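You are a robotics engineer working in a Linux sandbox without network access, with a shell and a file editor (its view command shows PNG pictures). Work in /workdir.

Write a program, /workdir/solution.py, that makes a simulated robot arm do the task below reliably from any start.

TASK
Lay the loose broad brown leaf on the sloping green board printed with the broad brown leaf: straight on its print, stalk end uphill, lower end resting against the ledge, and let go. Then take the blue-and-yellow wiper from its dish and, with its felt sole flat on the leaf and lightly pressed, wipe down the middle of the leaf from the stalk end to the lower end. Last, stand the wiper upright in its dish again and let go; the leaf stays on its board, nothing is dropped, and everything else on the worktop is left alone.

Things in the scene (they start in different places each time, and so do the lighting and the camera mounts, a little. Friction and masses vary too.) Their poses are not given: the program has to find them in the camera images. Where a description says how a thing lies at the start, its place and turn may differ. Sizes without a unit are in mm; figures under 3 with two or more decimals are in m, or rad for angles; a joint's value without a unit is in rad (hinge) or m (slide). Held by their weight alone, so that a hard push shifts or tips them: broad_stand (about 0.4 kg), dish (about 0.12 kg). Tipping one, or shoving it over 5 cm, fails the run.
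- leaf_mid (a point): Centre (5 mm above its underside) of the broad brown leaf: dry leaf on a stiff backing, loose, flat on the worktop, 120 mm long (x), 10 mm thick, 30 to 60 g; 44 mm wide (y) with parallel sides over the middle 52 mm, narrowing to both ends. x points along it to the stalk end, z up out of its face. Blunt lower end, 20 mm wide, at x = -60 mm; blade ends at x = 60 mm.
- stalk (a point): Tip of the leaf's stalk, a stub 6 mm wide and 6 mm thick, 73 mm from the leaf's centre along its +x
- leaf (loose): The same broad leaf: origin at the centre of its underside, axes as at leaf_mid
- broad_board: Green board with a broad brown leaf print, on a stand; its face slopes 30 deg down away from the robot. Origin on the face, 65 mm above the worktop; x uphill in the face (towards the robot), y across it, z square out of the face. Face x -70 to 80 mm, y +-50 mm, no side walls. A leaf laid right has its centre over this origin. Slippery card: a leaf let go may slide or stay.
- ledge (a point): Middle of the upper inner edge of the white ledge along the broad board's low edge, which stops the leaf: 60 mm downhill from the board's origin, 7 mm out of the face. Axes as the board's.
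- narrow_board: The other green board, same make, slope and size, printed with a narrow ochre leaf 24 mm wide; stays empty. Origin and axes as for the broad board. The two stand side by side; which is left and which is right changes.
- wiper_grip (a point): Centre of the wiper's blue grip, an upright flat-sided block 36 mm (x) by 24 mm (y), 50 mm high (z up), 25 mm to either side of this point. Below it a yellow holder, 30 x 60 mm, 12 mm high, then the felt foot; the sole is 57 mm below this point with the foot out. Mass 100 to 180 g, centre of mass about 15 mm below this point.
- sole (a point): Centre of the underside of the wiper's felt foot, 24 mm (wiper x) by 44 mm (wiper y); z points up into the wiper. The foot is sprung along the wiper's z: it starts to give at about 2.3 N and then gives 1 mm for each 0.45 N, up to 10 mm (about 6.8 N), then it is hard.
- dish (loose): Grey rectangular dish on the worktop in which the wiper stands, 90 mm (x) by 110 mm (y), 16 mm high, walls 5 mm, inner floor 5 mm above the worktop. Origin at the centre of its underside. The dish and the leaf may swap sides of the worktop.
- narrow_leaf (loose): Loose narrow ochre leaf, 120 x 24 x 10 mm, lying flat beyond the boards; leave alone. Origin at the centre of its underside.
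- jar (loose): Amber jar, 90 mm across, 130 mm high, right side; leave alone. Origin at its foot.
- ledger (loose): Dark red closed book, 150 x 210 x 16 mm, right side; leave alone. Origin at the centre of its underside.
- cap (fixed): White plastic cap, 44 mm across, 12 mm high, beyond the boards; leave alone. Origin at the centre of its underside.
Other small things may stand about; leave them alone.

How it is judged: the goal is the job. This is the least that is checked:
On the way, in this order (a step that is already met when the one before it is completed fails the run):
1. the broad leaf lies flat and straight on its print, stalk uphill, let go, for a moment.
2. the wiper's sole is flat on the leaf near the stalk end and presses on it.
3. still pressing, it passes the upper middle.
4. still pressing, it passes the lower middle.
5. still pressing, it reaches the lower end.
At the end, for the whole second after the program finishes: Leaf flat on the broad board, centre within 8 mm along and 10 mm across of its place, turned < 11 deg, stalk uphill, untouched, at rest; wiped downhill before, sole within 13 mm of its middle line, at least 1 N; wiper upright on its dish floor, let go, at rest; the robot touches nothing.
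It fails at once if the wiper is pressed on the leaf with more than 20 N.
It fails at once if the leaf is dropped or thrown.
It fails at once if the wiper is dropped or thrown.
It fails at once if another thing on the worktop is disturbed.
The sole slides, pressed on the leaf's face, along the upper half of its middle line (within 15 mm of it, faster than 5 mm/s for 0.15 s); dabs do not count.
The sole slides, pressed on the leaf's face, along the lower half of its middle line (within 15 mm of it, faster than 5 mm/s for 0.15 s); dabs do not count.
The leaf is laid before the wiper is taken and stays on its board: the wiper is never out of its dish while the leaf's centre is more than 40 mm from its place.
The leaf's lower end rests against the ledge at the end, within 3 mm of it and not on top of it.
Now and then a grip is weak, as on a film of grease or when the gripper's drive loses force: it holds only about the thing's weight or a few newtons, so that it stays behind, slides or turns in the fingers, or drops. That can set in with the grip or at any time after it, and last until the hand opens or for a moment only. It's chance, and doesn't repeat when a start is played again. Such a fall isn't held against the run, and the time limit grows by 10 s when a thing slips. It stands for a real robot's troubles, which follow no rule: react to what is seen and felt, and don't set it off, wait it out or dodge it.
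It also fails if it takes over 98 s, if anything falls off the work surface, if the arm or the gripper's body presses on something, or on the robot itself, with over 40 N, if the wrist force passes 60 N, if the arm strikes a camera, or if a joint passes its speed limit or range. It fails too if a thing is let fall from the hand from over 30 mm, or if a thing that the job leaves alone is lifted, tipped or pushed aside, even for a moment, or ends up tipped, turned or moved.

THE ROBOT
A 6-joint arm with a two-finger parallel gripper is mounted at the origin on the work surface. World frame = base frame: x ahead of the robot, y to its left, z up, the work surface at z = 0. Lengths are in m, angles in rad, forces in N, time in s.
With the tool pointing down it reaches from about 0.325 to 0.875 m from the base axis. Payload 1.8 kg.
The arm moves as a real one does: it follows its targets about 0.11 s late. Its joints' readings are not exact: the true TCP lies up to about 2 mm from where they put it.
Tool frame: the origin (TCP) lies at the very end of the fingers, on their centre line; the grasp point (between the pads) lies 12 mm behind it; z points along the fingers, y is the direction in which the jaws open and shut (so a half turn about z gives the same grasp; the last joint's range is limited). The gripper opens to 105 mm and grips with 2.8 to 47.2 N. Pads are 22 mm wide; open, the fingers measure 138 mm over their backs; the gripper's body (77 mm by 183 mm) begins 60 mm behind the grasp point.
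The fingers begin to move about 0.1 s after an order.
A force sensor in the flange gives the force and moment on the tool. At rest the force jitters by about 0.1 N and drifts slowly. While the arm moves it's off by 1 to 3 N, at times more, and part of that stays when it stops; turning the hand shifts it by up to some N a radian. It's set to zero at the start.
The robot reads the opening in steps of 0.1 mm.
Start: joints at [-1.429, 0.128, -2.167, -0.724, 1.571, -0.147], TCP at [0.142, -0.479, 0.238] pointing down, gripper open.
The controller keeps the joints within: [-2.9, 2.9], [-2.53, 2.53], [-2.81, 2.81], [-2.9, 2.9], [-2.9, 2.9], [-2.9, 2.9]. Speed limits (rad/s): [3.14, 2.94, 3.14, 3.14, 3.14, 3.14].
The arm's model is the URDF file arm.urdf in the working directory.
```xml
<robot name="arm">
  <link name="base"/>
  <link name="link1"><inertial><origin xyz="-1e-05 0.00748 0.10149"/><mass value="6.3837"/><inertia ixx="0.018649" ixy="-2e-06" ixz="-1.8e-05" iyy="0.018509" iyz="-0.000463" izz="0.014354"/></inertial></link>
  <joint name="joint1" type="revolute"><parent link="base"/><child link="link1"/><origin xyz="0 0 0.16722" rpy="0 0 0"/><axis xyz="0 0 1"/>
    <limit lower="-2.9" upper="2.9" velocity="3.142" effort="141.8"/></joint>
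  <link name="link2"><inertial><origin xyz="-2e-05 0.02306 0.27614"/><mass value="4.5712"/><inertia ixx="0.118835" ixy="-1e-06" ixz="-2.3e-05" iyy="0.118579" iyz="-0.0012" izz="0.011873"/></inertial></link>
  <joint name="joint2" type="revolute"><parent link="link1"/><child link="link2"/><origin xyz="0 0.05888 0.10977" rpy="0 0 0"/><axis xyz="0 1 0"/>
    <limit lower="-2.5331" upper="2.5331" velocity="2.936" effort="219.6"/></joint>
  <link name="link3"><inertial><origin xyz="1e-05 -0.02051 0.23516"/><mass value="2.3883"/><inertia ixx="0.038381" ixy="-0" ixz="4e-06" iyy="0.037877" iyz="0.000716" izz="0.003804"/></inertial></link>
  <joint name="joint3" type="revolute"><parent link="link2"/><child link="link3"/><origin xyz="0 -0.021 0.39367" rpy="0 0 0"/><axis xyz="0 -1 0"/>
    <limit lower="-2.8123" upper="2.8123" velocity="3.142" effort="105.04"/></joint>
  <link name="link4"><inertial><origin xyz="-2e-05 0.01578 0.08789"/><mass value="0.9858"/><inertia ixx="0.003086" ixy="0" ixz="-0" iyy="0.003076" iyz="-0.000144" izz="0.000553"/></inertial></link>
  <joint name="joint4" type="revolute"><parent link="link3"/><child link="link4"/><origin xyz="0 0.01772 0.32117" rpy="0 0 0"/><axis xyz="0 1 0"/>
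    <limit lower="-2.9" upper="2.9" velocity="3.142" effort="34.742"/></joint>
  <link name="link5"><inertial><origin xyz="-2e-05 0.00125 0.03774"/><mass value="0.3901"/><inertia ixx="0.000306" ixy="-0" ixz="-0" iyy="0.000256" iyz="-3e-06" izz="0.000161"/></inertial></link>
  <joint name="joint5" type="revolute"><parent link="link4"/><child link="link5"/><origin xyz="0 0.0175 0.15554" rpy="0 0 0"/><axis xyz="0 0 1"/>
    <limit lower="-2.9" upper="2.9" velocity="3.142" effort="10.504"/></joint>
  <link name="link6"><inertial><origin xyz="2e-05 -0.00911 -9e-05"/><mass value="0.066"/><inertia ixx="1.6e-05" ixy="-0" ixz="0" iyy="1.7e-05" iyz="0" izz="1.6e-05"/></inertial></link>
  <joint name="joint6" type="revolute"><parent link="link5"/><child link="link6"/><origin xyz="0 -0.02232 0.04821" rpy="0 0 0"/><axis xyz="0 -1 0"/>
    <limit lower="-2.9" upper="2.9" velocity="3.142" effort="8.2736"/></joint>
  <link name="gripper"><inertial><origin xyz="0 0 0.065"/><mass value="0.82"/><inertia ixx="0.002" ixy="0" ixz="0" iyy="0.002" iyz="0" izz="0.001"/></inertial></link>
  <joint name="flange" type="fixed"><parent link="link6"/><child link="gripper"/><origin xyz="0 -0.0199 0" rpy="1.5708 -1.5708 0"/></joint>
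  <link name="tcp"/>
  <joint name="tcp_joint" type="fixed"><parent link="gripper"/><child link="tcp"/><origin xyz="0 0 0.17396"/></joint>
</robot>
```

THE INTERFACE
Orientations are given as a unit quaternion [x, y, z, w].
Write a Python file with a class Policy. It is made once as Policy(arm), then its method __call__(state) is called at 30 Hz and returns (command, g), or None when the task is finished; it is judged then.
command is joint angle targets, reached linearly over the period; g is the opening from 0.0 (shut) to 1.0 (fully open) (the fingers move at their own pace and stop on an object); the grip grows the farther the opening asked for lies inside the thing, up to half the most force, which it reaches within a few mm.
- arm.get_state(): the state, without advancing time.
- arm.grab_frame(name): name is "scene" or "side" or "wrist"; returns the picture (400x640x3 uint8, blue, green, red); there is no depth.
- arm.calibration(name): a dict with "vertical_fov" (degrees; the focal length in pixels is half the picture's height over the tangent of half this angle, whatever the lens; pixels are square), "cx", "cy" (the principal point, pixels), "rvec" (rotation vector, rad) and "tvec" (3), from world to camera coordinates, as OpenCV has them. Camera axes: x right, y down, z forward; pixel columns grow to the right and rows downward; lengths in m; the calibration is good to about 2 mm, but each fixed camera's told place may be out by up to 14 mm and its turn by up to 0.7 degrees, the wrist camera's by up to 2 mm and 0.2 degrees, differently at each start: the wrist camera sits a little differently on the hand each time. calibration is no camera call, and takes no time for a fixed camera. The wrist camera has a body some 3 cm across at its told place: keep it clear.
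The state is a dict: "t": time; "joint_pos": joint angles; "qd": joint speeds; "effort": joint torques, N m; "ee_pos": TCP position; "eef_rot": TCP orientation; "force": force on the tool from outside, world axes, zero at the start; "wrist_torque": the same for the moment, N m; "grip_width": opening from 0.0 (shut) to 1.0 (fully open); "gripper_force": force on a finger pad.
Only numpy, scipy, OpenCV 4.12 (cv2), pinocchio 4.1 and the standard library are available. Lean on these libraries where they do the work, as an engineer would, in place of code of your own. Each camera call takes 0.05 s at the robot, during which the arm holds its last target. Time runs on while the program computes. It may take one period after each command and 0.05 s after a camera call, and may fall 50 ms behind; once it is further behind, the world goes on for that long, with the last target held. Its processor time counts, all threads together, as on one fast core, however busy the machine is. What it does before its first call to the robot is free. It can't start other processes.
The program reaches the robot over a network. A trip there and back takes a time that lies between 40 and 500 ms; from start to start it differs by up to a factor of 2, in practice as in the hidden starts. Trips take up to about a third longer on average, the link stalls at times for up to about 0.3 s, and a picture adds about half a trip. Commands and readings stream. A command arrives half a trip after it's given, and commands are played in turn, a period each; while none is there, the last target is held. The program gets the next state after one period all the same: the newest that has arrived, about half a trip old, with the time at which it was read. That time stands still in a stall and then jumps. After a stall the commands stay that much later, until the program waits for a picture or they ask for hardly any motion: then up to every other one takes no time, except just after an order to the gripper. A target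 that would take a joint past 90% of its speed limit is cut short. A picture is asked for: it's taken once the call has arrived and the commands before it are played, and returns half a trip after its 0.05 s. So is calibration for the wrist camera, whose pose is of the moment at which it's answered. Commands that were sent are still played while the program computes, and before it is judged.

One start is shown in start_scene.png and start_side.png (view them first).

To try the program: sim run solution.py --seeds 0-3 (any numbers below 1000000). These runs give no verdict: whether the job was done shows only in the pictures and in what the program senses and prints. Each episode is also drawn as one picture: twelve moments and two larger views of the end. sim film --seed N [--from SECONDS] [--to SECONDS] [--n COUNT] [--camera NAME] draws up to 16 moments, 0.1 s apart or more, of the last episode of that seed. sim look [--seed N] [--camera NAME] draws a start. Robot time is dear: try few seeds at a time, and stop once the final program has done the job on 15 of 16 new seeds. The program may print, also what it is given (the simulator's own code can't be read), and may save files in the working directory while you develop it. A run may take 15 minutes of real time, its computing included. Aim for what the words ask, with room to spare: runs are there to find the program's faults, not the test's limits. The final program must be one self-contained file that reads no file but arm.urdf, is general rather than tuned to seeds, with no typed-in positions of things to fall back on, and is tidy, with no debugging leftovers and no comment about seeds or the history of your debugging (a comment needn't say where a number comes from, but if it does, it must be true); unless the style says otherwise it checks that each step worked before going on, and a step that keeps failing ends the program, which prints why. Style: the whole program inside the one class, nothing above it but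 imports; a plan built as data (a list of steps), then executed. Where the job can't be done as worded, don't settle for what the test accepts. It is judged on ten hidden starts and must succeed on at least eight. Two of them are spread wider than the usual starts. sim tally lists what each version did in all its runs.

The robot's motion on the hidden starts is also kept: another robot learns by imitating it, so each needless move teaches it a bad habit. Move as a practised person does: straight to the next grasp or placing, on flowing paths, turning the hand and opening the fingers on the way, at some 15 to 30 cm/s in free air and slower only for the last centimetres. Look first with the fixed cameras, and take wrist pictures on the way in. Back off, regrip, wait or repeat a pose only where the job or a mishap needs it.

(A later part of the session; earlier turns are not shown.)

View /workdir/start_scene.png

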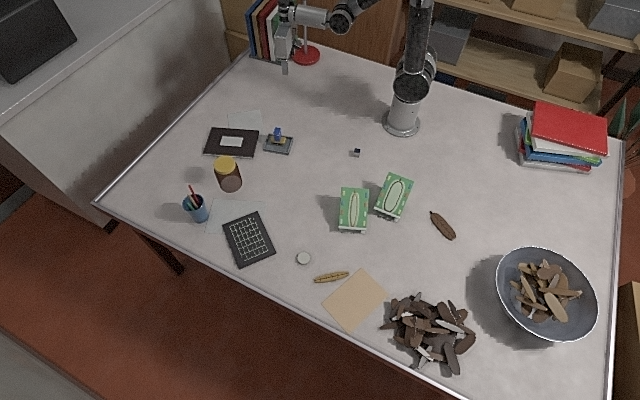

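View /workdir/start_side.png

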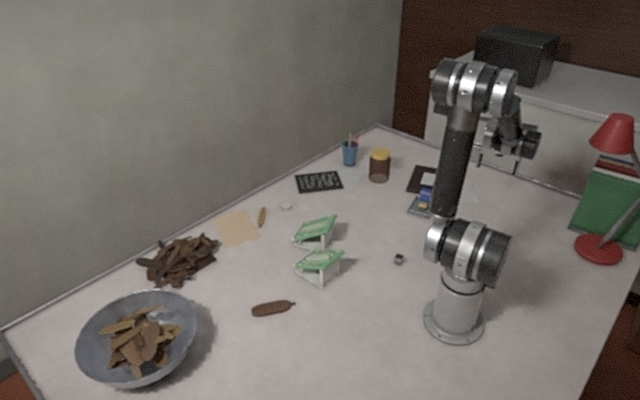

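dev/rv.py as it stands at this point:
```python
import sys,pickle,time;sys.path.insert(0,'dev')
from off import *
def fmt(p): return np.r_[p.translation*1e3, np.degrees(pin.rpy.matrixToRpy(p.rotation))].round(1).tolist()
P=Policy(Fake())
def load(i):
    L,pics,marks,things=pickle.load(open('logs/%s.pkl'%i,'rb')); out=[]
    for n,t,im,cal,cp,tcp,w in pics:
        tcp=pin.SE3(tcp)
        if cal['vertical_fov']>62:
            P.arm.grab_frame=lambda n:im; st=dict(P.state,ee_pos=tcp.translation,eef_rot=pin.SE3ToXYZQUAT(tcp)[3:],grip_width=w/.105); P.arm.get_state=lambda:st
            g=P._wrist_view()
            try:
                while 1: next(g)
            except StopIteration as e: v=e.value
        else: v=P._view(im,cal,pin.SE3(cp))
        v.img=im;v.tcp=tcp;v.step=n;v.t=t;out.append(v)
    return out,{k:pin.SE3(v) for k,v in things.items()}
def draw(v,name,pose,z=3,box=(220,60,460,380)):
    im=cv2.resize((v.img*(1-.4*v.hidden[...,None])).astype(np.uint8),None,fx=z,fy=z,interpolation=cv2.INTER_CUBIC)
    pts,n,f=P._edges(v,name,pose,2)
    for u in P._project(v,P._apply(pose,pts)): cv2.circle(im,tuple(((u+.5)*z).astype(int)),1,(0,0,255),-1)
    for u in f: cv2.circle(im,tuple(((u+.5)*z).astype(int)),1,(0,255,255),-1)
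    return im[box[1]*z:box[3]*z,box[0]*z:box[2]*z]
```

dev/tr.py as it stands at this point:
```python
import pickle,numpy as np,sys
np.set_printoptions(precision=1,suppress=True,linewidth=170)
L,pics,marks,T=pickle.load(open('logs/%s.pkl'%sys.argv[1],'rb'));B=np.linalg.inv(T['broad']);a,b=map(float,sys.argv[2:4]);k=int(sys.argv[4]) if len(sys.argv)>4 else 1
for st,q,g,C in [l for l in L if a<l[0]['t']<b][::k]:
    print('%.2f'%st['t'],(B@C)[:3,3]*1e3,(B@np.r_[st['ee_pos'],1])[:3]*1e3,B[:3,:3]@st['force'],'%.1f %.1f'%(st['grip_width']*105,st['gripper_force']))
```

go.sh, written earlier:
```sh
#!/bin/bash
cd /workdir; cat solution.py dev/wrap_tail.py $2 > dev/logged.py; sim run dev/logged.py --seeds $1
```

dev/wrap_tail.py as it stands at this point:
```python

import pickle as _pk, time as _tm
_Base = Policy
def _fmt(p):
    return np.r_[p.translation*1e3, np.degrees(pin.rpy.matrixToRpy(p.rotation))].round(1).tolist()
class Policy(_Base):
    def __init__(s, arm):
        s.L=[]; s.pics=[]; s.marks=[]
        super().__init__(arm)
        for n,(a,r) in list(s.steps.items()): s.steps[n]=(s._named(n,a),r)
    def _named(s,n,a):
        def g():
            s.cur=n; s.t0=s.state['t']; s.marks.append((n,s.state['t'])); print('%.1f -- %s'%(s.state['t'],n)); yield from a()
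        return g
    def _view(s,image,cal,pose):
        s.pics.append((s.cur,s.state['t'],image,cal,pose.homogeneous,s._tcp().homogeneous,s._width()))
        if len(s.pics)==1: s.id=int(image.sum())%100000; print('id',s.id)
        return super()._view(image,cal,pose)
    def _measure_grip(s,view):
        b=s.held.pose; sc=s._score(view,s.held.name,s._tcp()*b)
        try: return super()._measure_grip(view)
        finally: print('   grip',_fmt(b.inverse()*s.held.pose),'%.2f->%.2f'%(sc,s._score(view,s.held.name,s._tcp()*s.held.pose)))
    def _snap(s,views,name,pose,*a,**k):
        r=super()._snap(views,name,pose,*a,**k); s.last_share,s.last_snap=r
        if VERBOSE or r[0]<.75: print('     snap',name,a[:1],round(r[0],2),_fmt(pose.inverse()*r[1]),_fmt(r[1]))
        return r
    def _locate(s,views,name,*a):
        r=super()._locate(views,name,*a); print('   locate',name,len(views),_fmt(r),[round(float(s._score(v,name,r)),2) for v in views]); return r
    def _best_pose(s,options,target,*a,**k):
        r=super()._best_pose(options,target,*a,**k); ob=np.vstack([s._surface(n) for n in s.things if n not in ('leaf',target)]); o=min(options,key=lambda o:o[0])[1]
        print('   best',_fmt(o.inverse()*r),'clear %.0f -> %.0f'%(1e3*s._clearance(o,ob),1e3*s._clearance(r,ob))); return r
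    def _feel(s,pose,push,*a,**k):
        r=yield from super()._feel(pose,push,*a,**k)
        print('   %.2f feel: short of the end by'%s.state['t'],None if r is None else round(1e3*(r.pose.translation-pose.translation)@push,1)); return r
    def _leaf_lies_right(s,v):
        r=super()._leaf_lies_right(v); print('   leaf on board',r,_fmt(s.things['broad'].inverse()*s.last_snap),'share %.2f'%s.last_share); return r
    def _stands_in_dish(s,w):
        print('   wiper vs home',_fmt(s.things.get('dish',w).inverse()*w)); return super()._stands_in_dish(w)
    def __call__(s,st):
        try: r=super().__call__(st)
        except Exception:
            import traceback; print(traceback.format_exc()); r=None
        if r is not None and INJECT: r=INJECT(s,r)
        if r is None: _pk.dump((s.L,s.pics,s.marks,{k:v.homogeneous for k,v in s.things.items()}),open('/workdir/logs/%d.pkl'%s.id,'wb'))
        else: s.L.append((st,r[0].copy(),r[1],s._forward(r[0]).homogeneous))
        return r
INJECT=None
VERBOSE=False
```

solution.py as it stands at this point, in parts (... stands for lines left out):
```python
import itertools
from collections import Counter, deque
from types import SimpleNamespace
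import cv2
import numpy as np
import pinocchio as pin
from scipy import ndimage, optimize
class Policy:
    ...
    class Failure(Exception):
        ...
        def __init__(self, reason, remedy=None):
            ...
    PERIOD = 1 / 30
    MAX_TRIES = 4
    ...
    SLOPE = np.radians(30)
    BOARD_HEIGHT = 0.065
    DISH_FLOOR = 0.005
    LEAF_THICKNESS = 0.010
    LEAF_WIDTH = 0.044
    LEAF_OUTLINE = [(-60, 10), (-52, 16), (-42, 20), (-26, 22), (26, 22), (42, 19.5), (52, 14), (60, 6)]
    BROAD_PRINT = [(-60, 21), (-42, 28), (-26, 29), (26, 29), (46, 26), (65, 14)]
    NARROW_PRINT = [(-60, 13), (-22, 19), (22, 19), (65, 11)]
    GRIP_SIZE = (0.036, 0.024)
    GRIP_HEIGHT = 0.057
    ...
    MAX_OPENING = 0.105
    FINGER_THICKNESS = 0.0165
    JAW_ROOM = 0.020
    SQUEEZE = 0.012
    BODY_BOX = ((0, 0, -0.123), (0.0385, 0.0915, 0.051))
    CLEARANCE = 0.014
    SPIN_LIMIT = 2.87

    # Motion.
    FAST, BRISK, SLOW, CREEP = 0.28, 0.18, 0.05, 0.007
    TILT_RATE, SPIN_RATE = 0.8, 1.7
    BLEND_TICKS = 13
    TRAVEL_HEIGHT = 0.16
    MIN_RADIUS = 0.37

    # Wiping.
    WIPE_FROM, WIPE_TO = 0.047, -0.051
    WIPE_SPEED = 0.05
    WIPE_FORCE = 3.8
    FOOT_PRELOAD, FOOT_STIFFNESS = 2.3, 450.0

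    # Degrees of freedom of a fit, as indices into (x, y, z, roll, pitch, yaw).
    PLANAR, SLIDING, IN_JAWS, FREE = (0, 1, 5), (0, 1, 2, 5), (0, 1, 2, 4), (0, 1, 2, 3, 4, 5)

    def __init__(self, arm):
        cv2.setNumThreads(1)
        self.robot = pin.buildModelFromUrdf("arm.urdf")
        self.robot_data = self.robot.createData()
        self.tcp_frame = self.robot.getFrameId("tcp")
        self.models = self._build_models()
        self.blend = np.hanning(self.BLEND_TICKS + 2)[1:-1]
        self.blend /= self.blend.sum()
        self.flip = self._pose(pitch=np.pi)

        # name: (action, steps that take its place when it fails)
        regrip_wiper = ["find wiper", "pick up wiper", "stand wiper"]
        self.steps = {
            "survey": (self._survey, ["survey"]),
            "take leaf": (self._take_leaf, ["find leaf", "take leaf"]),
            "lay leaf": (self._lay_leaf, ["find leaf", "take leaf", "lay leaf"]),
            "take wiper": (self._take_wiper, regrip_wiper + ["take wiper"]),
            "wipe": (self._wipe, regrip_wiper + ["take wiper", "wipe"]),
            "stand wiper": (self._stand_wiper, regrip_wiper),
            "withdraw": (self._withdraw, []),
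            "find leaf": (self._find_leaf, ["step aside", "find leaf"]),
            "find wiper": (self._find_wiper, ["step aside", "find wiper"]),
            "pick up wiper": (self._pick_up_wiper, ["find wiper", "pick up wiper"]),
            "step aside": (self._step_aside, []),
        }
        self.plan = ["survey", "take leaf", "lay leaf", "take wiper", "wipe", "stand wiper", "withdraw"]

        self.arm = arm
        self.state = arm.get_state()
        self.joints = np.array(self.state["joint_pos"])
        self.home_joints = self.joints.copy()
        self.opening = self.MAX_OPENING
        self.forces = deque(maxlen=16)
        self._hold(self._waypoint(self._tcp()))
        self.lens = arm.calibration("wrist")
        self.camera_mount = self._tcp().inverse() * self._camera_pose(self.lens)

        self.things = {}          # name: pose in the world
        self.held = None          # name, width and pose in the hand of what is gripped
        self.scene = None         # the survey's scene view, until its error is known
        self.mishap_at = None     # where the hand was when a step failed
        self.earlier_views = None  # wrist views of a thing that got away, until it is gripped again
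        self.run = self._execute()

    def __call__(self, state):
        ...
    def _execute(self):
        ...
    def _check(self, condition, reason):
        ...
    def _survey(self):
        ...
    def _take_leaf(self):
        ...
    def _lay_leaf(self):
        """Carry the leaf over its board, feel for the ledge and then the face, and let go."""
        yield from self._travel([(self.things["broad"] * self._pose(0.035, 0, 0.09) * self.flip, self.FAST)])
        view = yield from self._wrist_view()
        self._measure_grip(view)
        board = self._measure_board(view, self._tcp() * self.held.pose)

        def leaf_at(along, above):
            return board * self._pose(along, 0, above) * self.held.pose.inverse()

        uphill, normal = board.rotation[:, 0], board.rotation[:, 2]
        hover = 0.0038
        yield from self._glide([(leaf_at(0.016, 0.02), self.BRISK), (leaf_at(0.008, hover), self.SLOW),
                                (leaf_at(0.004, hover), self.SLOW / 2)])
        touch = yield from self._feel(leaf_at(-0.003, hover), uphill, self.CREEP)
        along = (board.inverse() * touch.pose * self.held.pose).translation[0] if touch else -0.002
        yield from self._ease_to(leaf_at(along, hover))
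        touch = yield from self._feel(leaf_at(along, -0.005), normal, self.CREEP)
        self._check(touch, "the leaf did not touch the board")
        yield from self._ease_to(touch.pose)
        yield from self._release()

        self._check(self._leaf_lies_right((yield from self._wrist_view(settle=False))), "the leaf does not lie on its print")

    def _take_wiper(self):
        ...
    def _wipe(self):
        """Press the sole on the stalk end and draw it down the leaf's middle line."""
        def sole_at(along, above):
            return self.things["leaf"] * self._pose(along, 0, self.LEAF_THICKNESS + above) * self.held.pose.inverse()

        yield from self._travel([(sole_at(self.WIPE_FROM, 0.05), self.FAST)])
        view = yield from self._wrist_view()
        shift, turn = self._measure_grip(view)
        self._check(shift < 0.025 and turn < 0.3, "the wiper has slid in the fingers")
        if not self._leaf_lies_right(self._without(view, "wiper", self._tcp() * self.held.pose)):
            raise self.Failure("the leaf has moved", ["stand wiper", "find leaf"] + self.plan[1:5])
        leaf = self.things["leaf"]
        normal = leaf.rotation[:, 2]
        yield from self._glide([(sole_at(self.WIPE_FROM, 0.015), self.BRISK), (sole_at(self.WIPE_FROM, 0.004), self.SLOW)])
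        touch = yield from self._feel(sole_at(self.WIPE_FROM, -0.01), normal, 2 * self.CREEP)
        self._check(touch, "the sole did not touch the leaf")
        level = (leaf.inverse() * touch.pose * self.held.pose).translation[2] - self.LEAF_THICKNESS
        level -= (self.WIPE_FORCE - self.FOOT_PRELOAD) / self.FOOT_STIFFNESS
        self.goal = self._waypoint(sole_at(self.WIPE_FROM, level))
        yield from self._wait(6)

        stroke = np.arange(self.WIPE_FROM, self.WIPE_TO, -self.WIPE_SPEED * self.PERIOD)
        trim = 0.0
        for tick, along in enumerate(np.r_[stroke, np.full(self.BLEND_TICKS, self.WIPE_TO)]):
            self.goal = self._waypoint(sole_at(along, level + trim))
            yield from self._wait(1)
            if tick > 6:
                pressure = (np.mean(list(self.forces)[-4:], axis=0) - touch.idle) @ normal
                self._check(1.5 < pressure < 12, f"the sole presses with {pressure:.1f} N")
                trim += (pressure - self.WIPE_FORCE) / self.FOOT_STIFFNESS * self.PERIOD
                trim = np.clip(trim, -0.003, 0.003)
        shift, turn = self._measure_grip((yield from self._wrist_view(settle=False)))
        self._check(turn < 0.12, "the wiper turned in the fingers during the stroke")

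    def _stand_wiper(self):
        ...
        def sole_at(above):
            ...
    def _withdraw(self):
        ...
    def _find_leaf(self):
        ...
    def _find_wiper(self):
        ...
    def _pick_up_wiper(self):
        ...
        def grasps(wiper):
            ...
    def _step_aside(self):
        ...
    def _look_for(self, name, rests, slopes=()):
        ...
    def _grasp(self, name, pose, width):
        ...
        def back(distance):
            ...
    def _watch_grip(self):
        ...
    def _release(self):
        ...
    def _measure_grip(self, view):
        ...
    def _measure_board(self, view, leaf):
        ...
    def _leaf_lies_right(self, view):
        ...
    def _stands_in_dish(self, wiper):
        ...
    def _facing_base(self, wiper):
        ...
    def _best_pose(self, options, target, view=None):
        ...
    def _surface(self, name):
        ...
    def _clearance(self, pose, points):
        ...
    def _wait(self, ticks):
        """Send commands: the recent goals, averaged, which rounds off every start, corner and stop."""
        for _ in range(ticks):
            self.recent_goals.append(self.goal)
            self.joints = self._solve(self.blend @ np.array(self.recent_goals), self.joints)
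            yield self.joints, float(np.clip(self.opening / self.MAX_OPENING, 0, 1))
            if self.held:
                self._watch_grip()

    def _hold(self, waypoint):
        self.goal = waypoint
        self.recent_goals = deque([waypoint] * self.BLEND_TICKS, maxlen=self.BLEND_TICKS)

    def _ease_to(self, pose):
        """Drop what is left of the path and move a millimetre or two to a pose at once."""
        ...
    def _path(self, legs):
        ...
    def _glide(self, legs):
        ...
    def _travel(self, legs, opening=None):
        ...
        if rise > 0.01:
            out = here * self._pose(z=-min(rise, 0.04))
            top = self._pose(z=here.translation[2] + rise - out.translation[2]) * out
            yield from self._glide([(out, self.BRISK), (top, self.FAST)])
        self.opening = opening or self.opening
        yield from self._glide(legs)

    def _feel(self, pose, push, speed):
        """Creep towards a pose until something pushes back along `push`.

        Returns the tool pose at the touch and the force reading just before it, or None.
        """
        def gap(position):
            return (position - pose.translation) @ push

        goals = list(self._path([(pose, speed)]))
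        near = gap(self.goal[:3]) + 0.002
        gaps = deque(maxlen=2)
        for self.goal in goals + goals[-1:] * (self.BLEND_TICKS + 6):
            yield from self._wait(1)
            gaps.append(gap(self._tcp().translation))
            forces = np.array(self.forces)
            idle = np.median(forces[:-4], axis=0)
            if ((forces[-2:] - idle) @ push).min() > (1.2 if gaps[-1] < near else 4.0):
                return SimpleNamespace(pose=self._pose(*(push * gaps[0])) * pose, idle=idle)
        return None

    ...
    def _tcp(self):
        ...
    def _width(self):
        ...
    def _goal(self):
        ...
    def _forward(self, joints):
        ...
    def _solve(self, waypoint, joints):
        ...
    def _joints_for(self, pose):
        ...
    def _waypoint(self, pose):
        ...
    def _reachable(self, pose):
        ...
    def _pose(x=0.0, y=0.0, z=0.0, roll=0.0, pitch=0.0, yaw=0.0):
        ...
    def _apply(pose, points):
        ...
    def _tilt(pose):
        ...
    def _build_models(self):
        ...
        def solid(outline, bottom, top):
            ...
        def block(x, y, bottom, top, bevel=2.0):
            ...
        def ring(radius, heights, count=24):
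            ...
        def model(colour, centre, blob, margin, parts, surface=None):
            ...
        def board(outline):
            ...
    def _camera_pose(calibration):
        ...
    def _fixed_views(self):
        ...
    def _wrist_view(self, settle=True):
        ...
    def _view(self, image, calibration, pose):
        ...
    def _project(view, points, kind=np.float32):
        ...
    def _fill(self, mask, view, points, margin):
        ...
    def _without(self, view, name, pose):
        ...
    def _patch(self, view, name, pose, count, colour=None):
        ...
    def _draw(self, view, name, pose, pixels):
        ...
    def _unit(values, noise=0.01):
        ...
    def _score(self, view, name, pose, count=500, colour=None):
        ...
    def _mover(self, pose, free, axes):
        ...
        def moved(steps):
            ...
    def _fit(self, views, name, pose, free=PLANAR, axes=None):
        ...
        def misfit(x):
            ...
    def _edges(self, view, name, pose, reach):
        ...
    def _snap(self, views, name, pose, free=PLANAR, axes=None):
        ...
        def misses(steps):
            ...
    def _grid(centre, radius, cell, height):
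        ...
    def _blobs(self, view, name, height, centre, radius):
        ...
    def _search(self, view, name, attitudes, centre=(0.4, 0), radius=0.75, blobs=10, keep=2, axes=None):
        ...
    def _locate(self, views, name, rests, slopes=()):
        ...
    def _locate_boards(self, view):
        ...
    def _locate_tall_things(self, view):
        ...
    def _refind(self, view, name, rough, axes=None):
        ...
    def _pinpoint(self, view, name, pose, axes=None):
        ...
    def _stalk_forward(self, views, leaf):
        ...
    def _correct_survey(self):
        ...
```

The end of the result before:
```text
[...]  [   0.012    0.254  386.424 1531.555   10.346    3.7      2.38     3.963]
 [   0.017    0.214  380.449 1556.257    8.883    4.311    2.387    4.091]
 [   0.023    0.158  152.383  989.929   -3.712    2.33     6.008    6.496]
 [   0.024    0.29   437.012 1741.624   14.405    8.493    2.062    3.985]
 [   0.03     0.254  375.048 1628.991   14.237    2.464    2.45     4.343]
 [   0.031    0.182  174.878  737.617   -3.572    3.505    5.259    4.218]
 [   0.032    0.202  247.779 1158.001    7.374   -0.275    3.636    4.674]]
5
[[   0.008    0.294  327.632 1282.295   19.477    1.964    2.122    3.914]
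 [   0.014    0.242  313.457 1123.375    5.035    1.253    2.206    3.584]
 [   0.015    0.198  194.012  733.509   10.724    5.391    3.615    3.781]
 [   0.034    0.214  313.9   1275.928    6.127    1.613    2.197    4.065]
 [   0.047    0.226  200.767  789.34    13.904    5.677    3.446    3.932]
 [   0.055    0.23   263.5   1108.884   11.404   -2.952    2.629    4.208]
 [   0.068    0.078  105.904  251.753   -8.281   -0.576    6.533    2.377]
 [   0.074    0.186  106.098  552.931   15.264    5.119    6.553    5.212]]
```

```bash
cd /workdir; cat > dev/ledge.py <<'E'
from rv import *
rows=[]
for i in sys.argv[1:]:
    V,T=load(i);a=[v for v in V if v.step=='lay leaf'][-1];b=[v for v in V if v.step=='wipe'];r=[]
    for v in (a,b[0],b[-1]):
        X=P._apply(T['broad'],np.stack(np.broadcast_arrays(np.arange(-.075,-.04,.0002)[:,None],np.arange(-.035,.035,.0002),.007),-1))
        im=cv2.remap(v.img,P._project(v,X),None,cv2.INTER_CUBIC);im=np.clip(im*1.3,0,255).astype(np.uint8);cv2.putText(im,i,(0,15),0,.5,(0,0,255));r.append(im)
    rows.append(np.vstack(r))
while len(rows)%6 and len(rows)>6: rows.append(rows[0]*0)
cv2.imwrite('dev/c.png',np.vstack([np.hstack(rows[k:k+6]) for k in range(0,len(rows),6)]))
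E
python3 dev/ledge.py 67126 85372 79881 57404 53068 98066
```

View /workdir/dev/c.png

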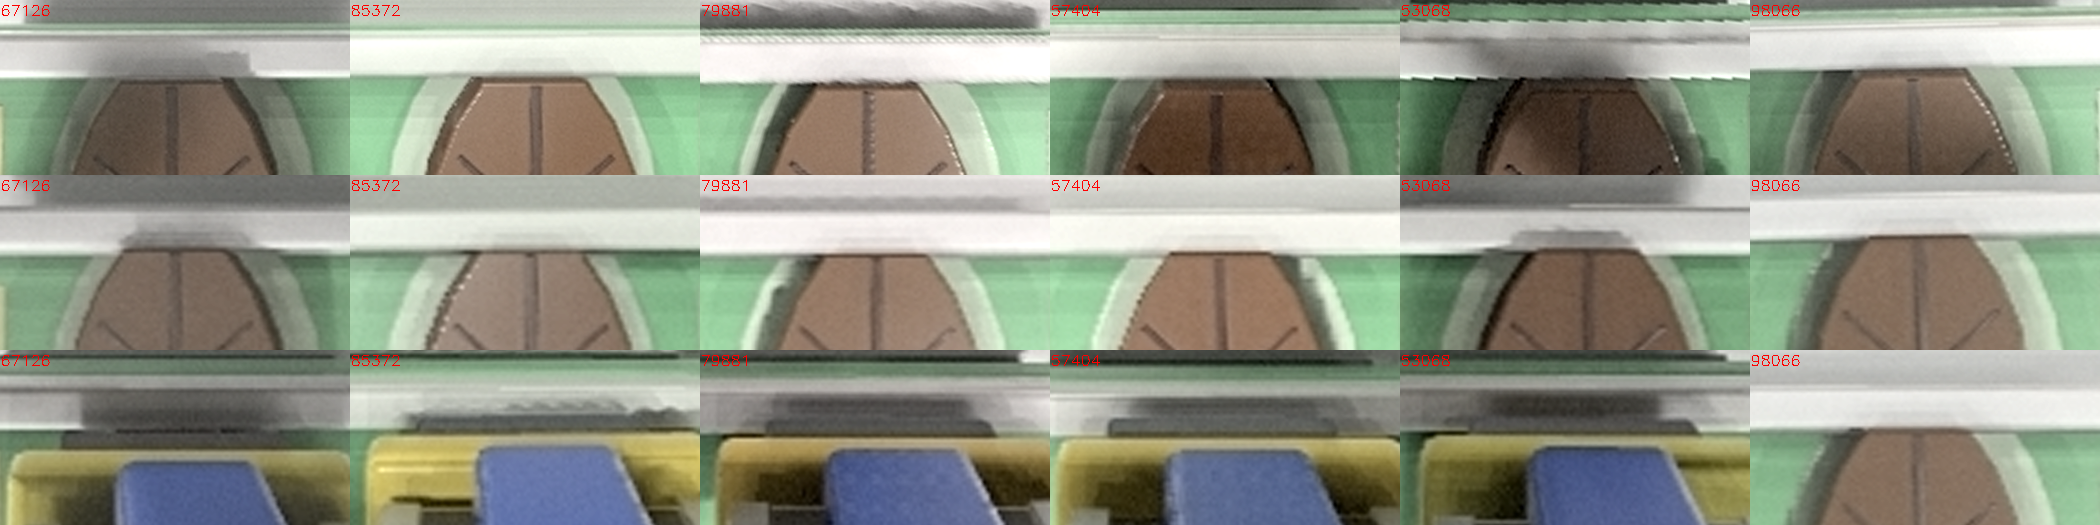

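```bash
cd /workdir; python3 - <<'E'
s=open('solution.py').read()
def rep(a,b,n=1):
    global s
    assert s.count(a)>=1,a
    s=s.replace(a,b)
rep('''    MIN_RADIUS = 0.37
''','''    MIN_RADIUS = 0.37

    # Joint servos: the error that overcomes dry friction, and the integral and damping terms per unit of stiffness.
    FRICTION_ERROR = np.array([5.2, 5.2, 5.2, 5.2, 2.1, 2.0]) / 1000
    SERVO_INTEGRAL, SERVO_DAMPING = 4.0, 0.085
''')
rep('''            self.joints = self._solve(self.blend @ np.array(self.recent_goals), self.joints)
            yield self.joints, float(np.clip(self.opening / self.MAX_OPENING, 0, 1))
''','''            before, self.joints = self.joints, self._solve(self.blend @ np.array(self.recent_goals), self.joints)
            yield self.joints + self._friction_lead(self.joints - before), float(np.clip(self.opening / self.MAX_OPENING, 0, 1))
''')
rep('''    def _hold(self''','''    def _friction_lead(self, step):
        """A brief lead on each joint that reverses; it would else stick until its servo has wound up."""
        self.direction = np.clip(self.direction + step / 0.0003, -1, 1)
        self.lead += (self.FRICTION_ERROR * self.direction - self.lead - self.wound_up) * self.PERIOD / self.SERVO_DAMPING
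        self.wound_up += self.SERVO_INTEGRAL * self.lead * self.PERIOD
        return self.lead

    def _hold(self''')
rep('''        self.opening = self.MAX_OPENING
''','''        self.direction, self.lead, self.wound_up = np.zeros((3, 6))
        self.opening = self.MAX_OPENING
''')
rep("WIPE_FORCE = 3.8","WIPE_FORCE = 4.5")
a=s.index("        yield from self._glide([(sole_at(self.WIPE_FROM, 0.015)"); b=s.index("        stroke = np.arange")
s=s[:a]+'''        give = (self.WIPE_FORCE - self.FOOT_PRELOAD) / self.FOOT_STIFFNESS
        yield from self._glide([(sole_at(self.WIPE_FROM, 0.015), self.BRISK), (sole_at(self.WIPE_FROM, 0.004), self.SLOW)])
        touch = yield from self._feel(sole_at(self.WIPE_FROM, -give), normal, 2 * self.CREEP)
        self._check(touch, "the sole did not touch the leaf")
        level = (leaf.inverse() * touch.pose * self.held.pose).translation[2] - self.LEAF_THICKNESS - give
        self.goal = self._waypoint(sole_at(self.WIPE_FROM, level))
        yield from self._wait(6)

'''+s[b:]
rep('self._check(1.5 < pressure < 12','self._check(1.2 < pressure < 12')
rep('''        along = (board.inverse() * touch.pose * self.held.pose).translation[0] if touch else -0.002
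''','''        along = (board.inverse() * touch.pose * self.held.pose).translation[0] - 0.0007 if touch else -0.002
''')
rep("leaf_at(-0.003, hover), uphill, self.CREEP)","leaf_at(-0.002, hover), uphill, self.CREEP, 0.8)")
rep("def _feel(self, pose, push, speed):","def _feel(self, pose, push, speed, force=1.2):")
rep("(1.2 if gaps[-1] < near else 4.0)","(force if gaps[-1] < near else 4.0)")
open('solution.py','w').write(s)
t=open('dev/wrap_tail.py').read()
t=t.replace("s._forward(r[0]).homogeneous","s._forward(s.joints).homogeneous")
open('dev/wrap_tail.py','w').write(t)
E
dev/go.sh 15;python3 dev/tr.py 98066 9 13.1 2; echo; python3 dev/tr.py 98066 18.5 23 2
```

```text
seed 15: ran (30.18 s, 0.58 s of it while the program computed)
  peaks (forces smoothed over 0.04 s; joint_speed as a share of its limit): {'wrist_N': 16.8, 'joint_speed': 0.65}
  printed:
    0.1 -- survey
    id 97995
       locate leaf 2 [492.3, -433.4, 0.0, 0.0, -0.0, 91.3] [0.94, 0.62]
       locate wiper 2 [462.2, 278.6, 5.0, 0.0, -0.0, 164.7] [0.95, 0.73]
    0.1 -- take leaf
       best [13.0, 0.0, -0.0, -0.0, -0.0, 0.0] clear 6 -> 19
    5.0 -- lay leaf
       grip [-0.8, -0.7, -0.0, 0.0, 0.0, -0.0] 0.92->0.90
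       11.12 feel: short of the end by 3.1
       12.09 feel: short of the end by 8.2
       leaf on board True [2.1, -1.0, 1.4, -0.1, -0.0, -0.6] share 0.99
    13.2 -- take wiper
       wiper vs home [0.0, 0.0, 0.0, 0.0, 0.0, 0.0]
       best [0.0, 0.0, -0.0, 0.0, -0.0, 0.0] clear 31 -> 31
    17.1 -- wipe
       grip [-2.2, -1.9, 0.4, 0.0, 1.2, 0.0] 0.89->0.93
       leaf on board True [2.3, -0.8, 0.0, 0.1, -0.0, -0.3] share 0.96
       20.28 feel: short of the end by 5.0
       grip [0.0, 0.0, 0.0, 0.0, 0.0, 0.0] 0.94->0.93
    23.5 -- stand wiper
       best [0.0, 0.0, -0.0, -0.0, 0.0, 0.0] clear 40 -> 40
       26.61 feel: short of the end by 12.3
       grip [0.0, 0.0, 0.0, 0.0, 0.0, 0.0] 0.97->0.97
       wiper vs home [3.9, 2.8, 0.0, 0.0, 0.0, 1.4]
    27.5 -- withdraw
    28.4 s: done.
seed 15 drawn, picture: /workdir/pics/film_12_15.png
1 run
9.18 [35.1  9.9 90. ] [35.2 10.5 90.7] [ 3.2  1.  -0.3] 43.5 23.6
9.18 [34.5  9.7 88.6] [35.2 10.5 90.7] [ 3.2  1.  -0.3] 43.5 23.6
9.18 [32.8  9.1 84.7] [35.2 10.5 90.7] [ 3.2  1.  -0.3] 43.5 23.6
9.18 [29.9  8.1 77.9] [35.2 10.5 90.7] [ 3.2  1.  -0.3] 43.5 23.6
9.44 [25.8  6.7 68.6] [35.2 10.  90.3] [ 2.8  1.4 -0.5] 43.5 23.6
9.51 [21.3  5.1 58.1] [35.2 10.  90.3] [ 3.5  1.6 -0.7] 43.5 23.6
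9.58 [16.7  3.6 47.4] [35.2  9.9 90.2] [ 3.3  1.5 -0.3] 43.5 23.6
9.64 [12.2  2.1 37.2] [35.1  9.8 89.9] [ 3.6  1.7 -0. ] 43.5 23.6
9.72 [ 8.4  0.8 28.3] [34.1  9.1 88.9] [ 3.6  1.7 -0. ] 43.5 23.6
9.78 [ 5.3  0.  21.4] [30.8  7.7 85.3] [3.1 1.5 0.5] 43.5 23.6
9.84 [ 3.1 -0.3 16.7] [27.7  6.7 77.7] [3.4 0.8 0.1] 43.5 23.6
9.90 [ 1.5 -0.4 13.2] [24.2  5.6 68.5] [ 2.8  0.9 -0.1] 43.5 23.6
9.98 [-0.  -0.4 10.3] [18.5  3.7 54.6] [2.6 0.3 0. ] 43.5 23.6
10.04 [-1.5 -0.4  7.8] [14.5  2.4 45. ] [2.9 0.6 0.1] 43.5 23.6
10.12 [-3.  -0.4  5.9] [ 9.9  1.  33.7] [ 3.7  0.9 -0.3] 43.5 23.6
10.18 [-4.5 -0.4  4.8] [ 6.9  0.1 26.3] [ 2.9  1.3 -1. ] 43.5 23.6
10.24 [-5.8 -0.5  4.4] [ 4.1 -0.4 19.8] [ 3.4  1.  -0.4] 43.5 23.6
10.32 [-6.8 -0.5  4.4] [ 1.9 -0.6 14.8] [ 3.1  1.2 -0.7] 43.5 23.6
10.38 [-7.5 -0.5  4.4] [ 0.4 -0.6 12. ] [ 3.7  1.1 -0.6] 43.5 23.6
10.45 [-8.1 -0.5  4.4] [-1.  -0.6  9.8] [ 3.4  1.4 -0.4] 43.5 23.6
10.52 [-8.6 -0.5  4.4] [-2.3 -0.7  7.8] [ 3.6  1.5 -0. ] 43.5 23.6
10.57 [-9.  -0.5  4.4] [-3.4 -0.7  6. ] [3.4 1.2 0.3] 43.5 23.6
10.65 [-9.5 -0.6  4.4] [-4.3 -0.5  3.1] [ 3.6  0.9 -0.8] 43.5 23.6
10.70 [-10.   -0.6   4.4] [-4.8 -0.4  1.8] [5.5 1.5 7.5] 43.5 23.6
10.78 [-10.4  -0.6   4.4] [-5.8 -0.5  0.8] [3.7 0.9 0.6] 43.5 23.6
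10.85 [-10.9  -0.6   4.4] [-6.7 -0.9  1.3] [ 3.5  1.1 -0.4] 43.5 23.6
10.91 [-11.4  -0.6   4.4] [-7.5 -1.3  2. ] [ 4.5  1.3 -1.2] 43.5 23.6
10.94 [-11.8  -0.6   4.4] [-7.9 -1.5  2.5] [ 4.6  1.4 -0.8] 43.5 23.6
10.94 [-12.3  -0.6   4.4] [-7.9 -1.5  2.5] [ 4.6  1.4 -0.8] 43.5 23.6
11.12 [-12.7  -0.6   4.4] [-9.7 -2.3  4.3] [ 4.5  1.2 -0.9] 43.5 23.6
11.18 [-13.2  -0.6   4.4] [-10.2  -2.5   4.5] [ 4.5  1.6 -0.4] 43.5 23.6
11.25 [-13.5  -0.6   4.4] [-10.3  -2.5   4.2] [ 4.5  1.2 -0.5] 43.5 23.6
11.31 [-13.8  -0.6   4.4] [-10.6  -2.6   4.1] [ 4.6  1.5 -0.1] 43.5 23.6
11.38 [-13.9  -0.6   4.4] [-11.   -2.7   4.1] [ 4.1  1.7 -0.2] 43.5 23.6
11.43 [-13.9  -0.6   4.4] [-11.3  -2.7   4. ] [ 4.1  1.4 -0.5] 43.5 23.6
11.49 [-13.9  -0.6   4.4] [-11.6  -2.8   4. ] [ 4.1  1.7 -0.4] 43.5 23.6
11.58 [-13.9  -0.6   4.4] [-12.2  -2.8   3.9] [ 4.1  1.6 -0.1] 43.5 23.6
11.65 [-13.9  -0.6   4.4] [-12.5  -2.9   3.8] [ 4.7  1.1 -0.5] 43.5 23.6
11.72 [-13.9  -0.6   4.4] [-13.   -2.5   4. ] [4.8 1.3 0.4] 43.5 23.6
11.78 [-13.3  -0.6   4.4] [-13.5  -1.9   4.3] [4.3 0.7 0.6] 43.5 23.6
11.84 [-12.9  -0.6   4.4] [-13.7  -1.4   4.4] [4.8 0.5 0.3] 43.5 23.6
11.91 [-12.9  -0.6   4.3] [-13.8  -1.1   4.5] [4.8 0.8 0.5] 43.5 23.6
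11.97 [-12.9  -0.6   4.2] [-13.9  -1.    4.5] [5.2 0.6 0.9] 43.5 23.6
12.04 [-12.9  -0.6   4. ] [-13.9  -0.9   4.5] [5.  0.6 0.8] 43.5 23.6
12.11 [-12.9  -0.6   3.6] [-13.9  -0.9   4.5] [5.2 0.9 0.9] 43.5 23.6
12.18 [-12.9  -0.6   3.2] [-13.9  -0.9   4.5] [4.8 0.6 1. ] 43.5 23.6
12.23 [-12.9  -0.6   2.7] [-13.9  -0.9   4.5] [4.7 0.7 1. ] 43.5 23.6
12.32 [-12.9  -0.6   2.3] [-13.9  -0.9   4.5] [5.2 0.7 1. ] 43.5 23.6
12.38 [-12.9  -0.6   1.8] [-13.8  -0.9   4.4] [5.2 1.  6.1] 43.5 23.6
12.45 [-12.9  -0.6   3.6] [-13.7  -0.8   4.3] [10.3  1.1 11.6] 43.5 23.6
12.52 [-12.9  -0.6   4.4] [-13.8  -0.8   4.3] [14.5  2.7 15.6] 43.5 23.6
12.56 [-12.9  -0.6   4.4] [-13.8  -0.8   4.2] [17.3  3.  18.4] 43.5 23.6
12.65 [-12.9  -0.6   4.4] [-13.8  -0.9   4.2] [17.5  3.3 18. ] 43.5 23.6
12.72 [-12.9  -0.6   4.4] [-13.8  -0.8   4.2] [17.3  3.6 18.2] 43.5 23.6
12.78 [-12.9  -0.6   4.4] [-13.8  -0.7   3.6] [3.4 0.5 0.7] 50.0 0.0
12.84 [-12.9  -0.6   4.5] [-13.7  -0.6   3.1] [ 3.1  1.8 -2.5] 58.8 0.0

18.51 [46.  -2.  97.8] [56.7 -8.5 91.5] [ 1.1  1.4 -0.7] 23.8 23.6
18.59 [46.  -2.  97.8] [49.  -6.6 93. ] [ 2.3  1.1 -2. ] 23.8 23.6
18.64 [46.  -2.  97.8] [47.3 -6.1 93.1] [ 2.2  1.2 -1.6] 23.8 23.6
18.71 [46.  -2.  97.8] [47.4 -6.  94.2] [ 2.9  1.1 -1.5] 23.8 23.6
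19.04 [46.  -2.  97.6] [46.5 -2.8 97.3] [ 3.1  0.8 -1.6] 23.8 23.6
19.12 [46.  -1.9 96. ] [46.3 -2.4 97.6] [ 2.9  0.5 -1.8] 23.8 23.6
19.18 [45.9 -1.5 91.8] [46.2 -2.2 97.7] [ 2.9  0.9 -1.2] 23.8 23.6
19.25 [45.8 -0.9 84.4] [46.1 -2.1 97.7] [ 3.   1.1 -1.7] 23.8 23.6
19.32 [45.7 -0.2 75.4] [46.1 -2.1 97.8] [ 2.9  0.7 -1.6] 23.8 23.6
19.38 [45.6  0.5 67. ] [45.6 -2.1 96.1] [ 2.6  0.7 -0.1] 23.8 23.6
19.45 [45.5  0.9 60.7] [44.8 -1.3 89.8] [ 2.3  0.8 -1. ] 23.8 23.6
19.52 [45.5  1.  56.6] [44.5 -0.1 81.3] [ 1.7  0.6 -0.5] 23.8 23.6
19.58 [45.5  1.1 53.8] [44.3  1.2 72.7] [ 3.   0.7 -1.6] 23.8 23.6
19.64 [45.5  1.1 51.7] [44.3  2.2 66.2] [ 2.7  1.  -1.4] 23.8 23.6
19.71 [45.5  1.1 50.3] [44.1  3.  60.5] [ 2.7  1.3 -1.1] 23.8 23.6
19.77 [45.5  1.1 49.2] [43.9  3.5 56.6] [ 3.3  0.8 -1.2] 23.8 23.6
19.84 [45.5  1.1 48.3] [43.8  3.9 54. ] [ 3.   0.9 -1.5] 23.8 23.6
19.92 [45.5  1.1 47.3] [43.7  4.1 52.1] [ 2.7  1.  -1.5] 23.8 23.6
19.96 [45.5  1.1 46.4] [43.7  4.2 51.3] [ 2.9  0.8 -1.3] 23.8 23.6
20.05 [45.5  1.1 45.5] [43.8  4.3 50. ] [ 2.6  1.5 -1. ] 23.8 23.6
20.11 [45.5  1.2 44.5] [44.1  3.6 49. ] [ 2.6  0.8 -1.2] 23.8 23.6
20.18 [45.5  1.2 43.6] [44.5  2.7 47.9] [2.9 2.  1.6] 23.8 23.6
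20.24 [45.5  1.2 42.8] [44.6  2.1 47.4] [2.9 1.6 1.8] 23.8 23.6
20.32 [45.5  1.2 42.5] [44.9  1.7 46.3] [2.9 1.2 2.3] 23.8 23.6
20.38 [45.5  1.2 42.9] [45.1  1.3 45.3] [3.5 1.2 2. ] 23.8 23.6
20.43 [45.4  1.2 43.6] [45.2  1.2 44.4] [3.1 1.4 2.4] 23.8 23.6
20.52 [45.2  1.2 44.2] [45.4  1.1 43.5] [3.  1.4 3.2] 23.8 23.6
20.57 [44.5  1.1 44.5] [45.4  1.1 43.3] [3.3 1.3 3.1] 23.8 23.6
20.64 [42.8  1.1 44.5] [45.4  1.1 43.3] [3.2 1.5 2.9] 23.8 23.6
20.69 [40.2  1.1 44.5] [45.4  1.1 43.3] [3.1 1.5 3.4] 23.8 23.6
20.77 [37.1  1.1 44.5] [45.4  1.1 43.3] [3.2 1.4 3.6] 23.8 23.6
20.84 [33.8  1.  44.6] [45.2  0.9 44. ] [3.3 1.9 1.7] 23.8 23.6
20.92 [30.5  1.  44.6] [44.  -0.1 47.2] [ 3.1  1.4 -1. ] 23.8 23.6
20.98 [27.1  0.9 44.7] [41.8 -0.9 47.9] [ 2.9  1.  -0.9] 23.8 23.6
21.04 [24.   0.9 45.4] [39.  -1.5 46.9] [3.2 0.7 0.4] 23.8 23.6
21.12 [21.5  0.8 48. ] [34.7 -2.6 45.5] [3.5 1.4 1.8] 23.8 23.6
21.18 [19.8  0.7 53.6] [31.2 -3.2 44.4] [3.7 1.9 2.4] 23.8 23.6
21.25 [19.5  0.6 61.7] [27.8 -3.3 44.1] [3.5 0.8 2.2] 23.8 23.6
21.32 [22.   0.1 69.3] [24.6 -2.5 45.3] [3.3 1.1 1.4] 23.8 23.6
21.38 [28.5 -1.1 73. ] [22.1 -1.4 48.4] [ 2.8  1.  -2.3] 23.8 23.6
21.44 [39.7 -3.1 71.2] [20.9 -0.8 53. ] [ 2.2  0.7 -2. ] 23.8 23.6
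21.52 [54.3 -5.8 65.1] [20.3 -0.9 60.5] [2.8 0.3 0.3] 23.8 23.6
21.58 [70.5 -8.9 57. ] [22.  -0.3 63.4] [ 2.3  1.4 -1.1] 23.8 23.6
21.65 [ 87.  -12.   48.5] [26.6  1.3 64.7] [ 0.3  1.3 -0.3] 23.8 23.6
21.72 [103.5 -15.1  40. ] [36.9  1.4 62.6] [ 0.5  2.6 -1. ] 23.8 23.6
21.78 [120.  -18.2  31.6] [52.2 -1.  58.5] [ 1.3  0.8 -1.7] 23.8 23.6
21.85 [136.5 -21.3  23.1] [69.5 -4.6 53.5] [ 2.   0.4 -1.2] 23.8 23.6
21.88 [153.  -24.5  14.6] [76.  -6.1 51.3] [ 2.3  1.2 -1.7] 23.8 23.6
21.98 [169.1 -27.5   6.1] [103.7 -12.   39.5] [ 2.2  1.  -1. ] 23.8 23.6
22.04 [182.6 -30.2  -2.6] [117.6 -14.8  32.6] [ 2.5  1.1 -1.7] 23.8 23.6
22.11 [190.9 -32.2 -11.8] [131.5 -17.8  25.5] [ 1.   1.5 -1.4] 23.8 23.6
22.17 [193.1 -33.3 -21.5] [144.6 -20.4  17.9] [ 1.6  1.7 -2.4] 23.8 23.6
22.24 [190.1 -33.8 -31.6] [162.2 -24.    7.9] [ 2.4  1.1 -2.8] 23.8 23.6
22.30 [184.5 -33.8 -42. ] [174.3 -26.8   1. ] [ 2.9 -0.  -1.6] 23.8 23.6
22.38 [178.5 -33.8 -52.4] [185.  -30.   -7.9] [ 3.2  0.3 -1.9] 23.8 23.6
22.45 [172.5 -33.8 -62.8] [189.  -32.2 -15.5] [ 3.3  0.6 -1.4] 23.8 23.6
22.51 [166.8 -33.8 -72.7] [187.2 -33.2 -22.4] [ 2.9  0.6 -0.9] 23.8 23.6
22.57 [161.8 -33.8 -81.3] [181.9 -33.2 -32.8] [ 1.5  0.7 -1.5] 23.8 23.6
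22.65 [158.  -33.8 -87.9] [174.7 -32.9 -46.1] [ 1.8  1.4 -2.8] 23.8 23.6
22.72 [155.4 -33.8 -92.5] [168.4 -32.7 -57.6] [ 1.6  1.  -2.9] 23.8 23.6
22.78 [153.5 -33.8 -95.7] [162.5 -32.5 -68.2] [ 2.3 -0.4 -2.4] 23.8 23.6
22.85 [151.9 -33.8 -98.6] [157.6 -32.2 -77.5] [ 2.3  0.3 -2.5] 23.8 23.6
22.92 [ 150.3  -33.8 -101.3] [153.7 -32.  -84.9] [ 1.7  0.7 -2.2] 23.8 23.6
22.98 [ 148.8  -33.8 -103.9] [151.4 -31.9 -89.3] [ 2.   0.4 -1.9] 23.8 23.6
```

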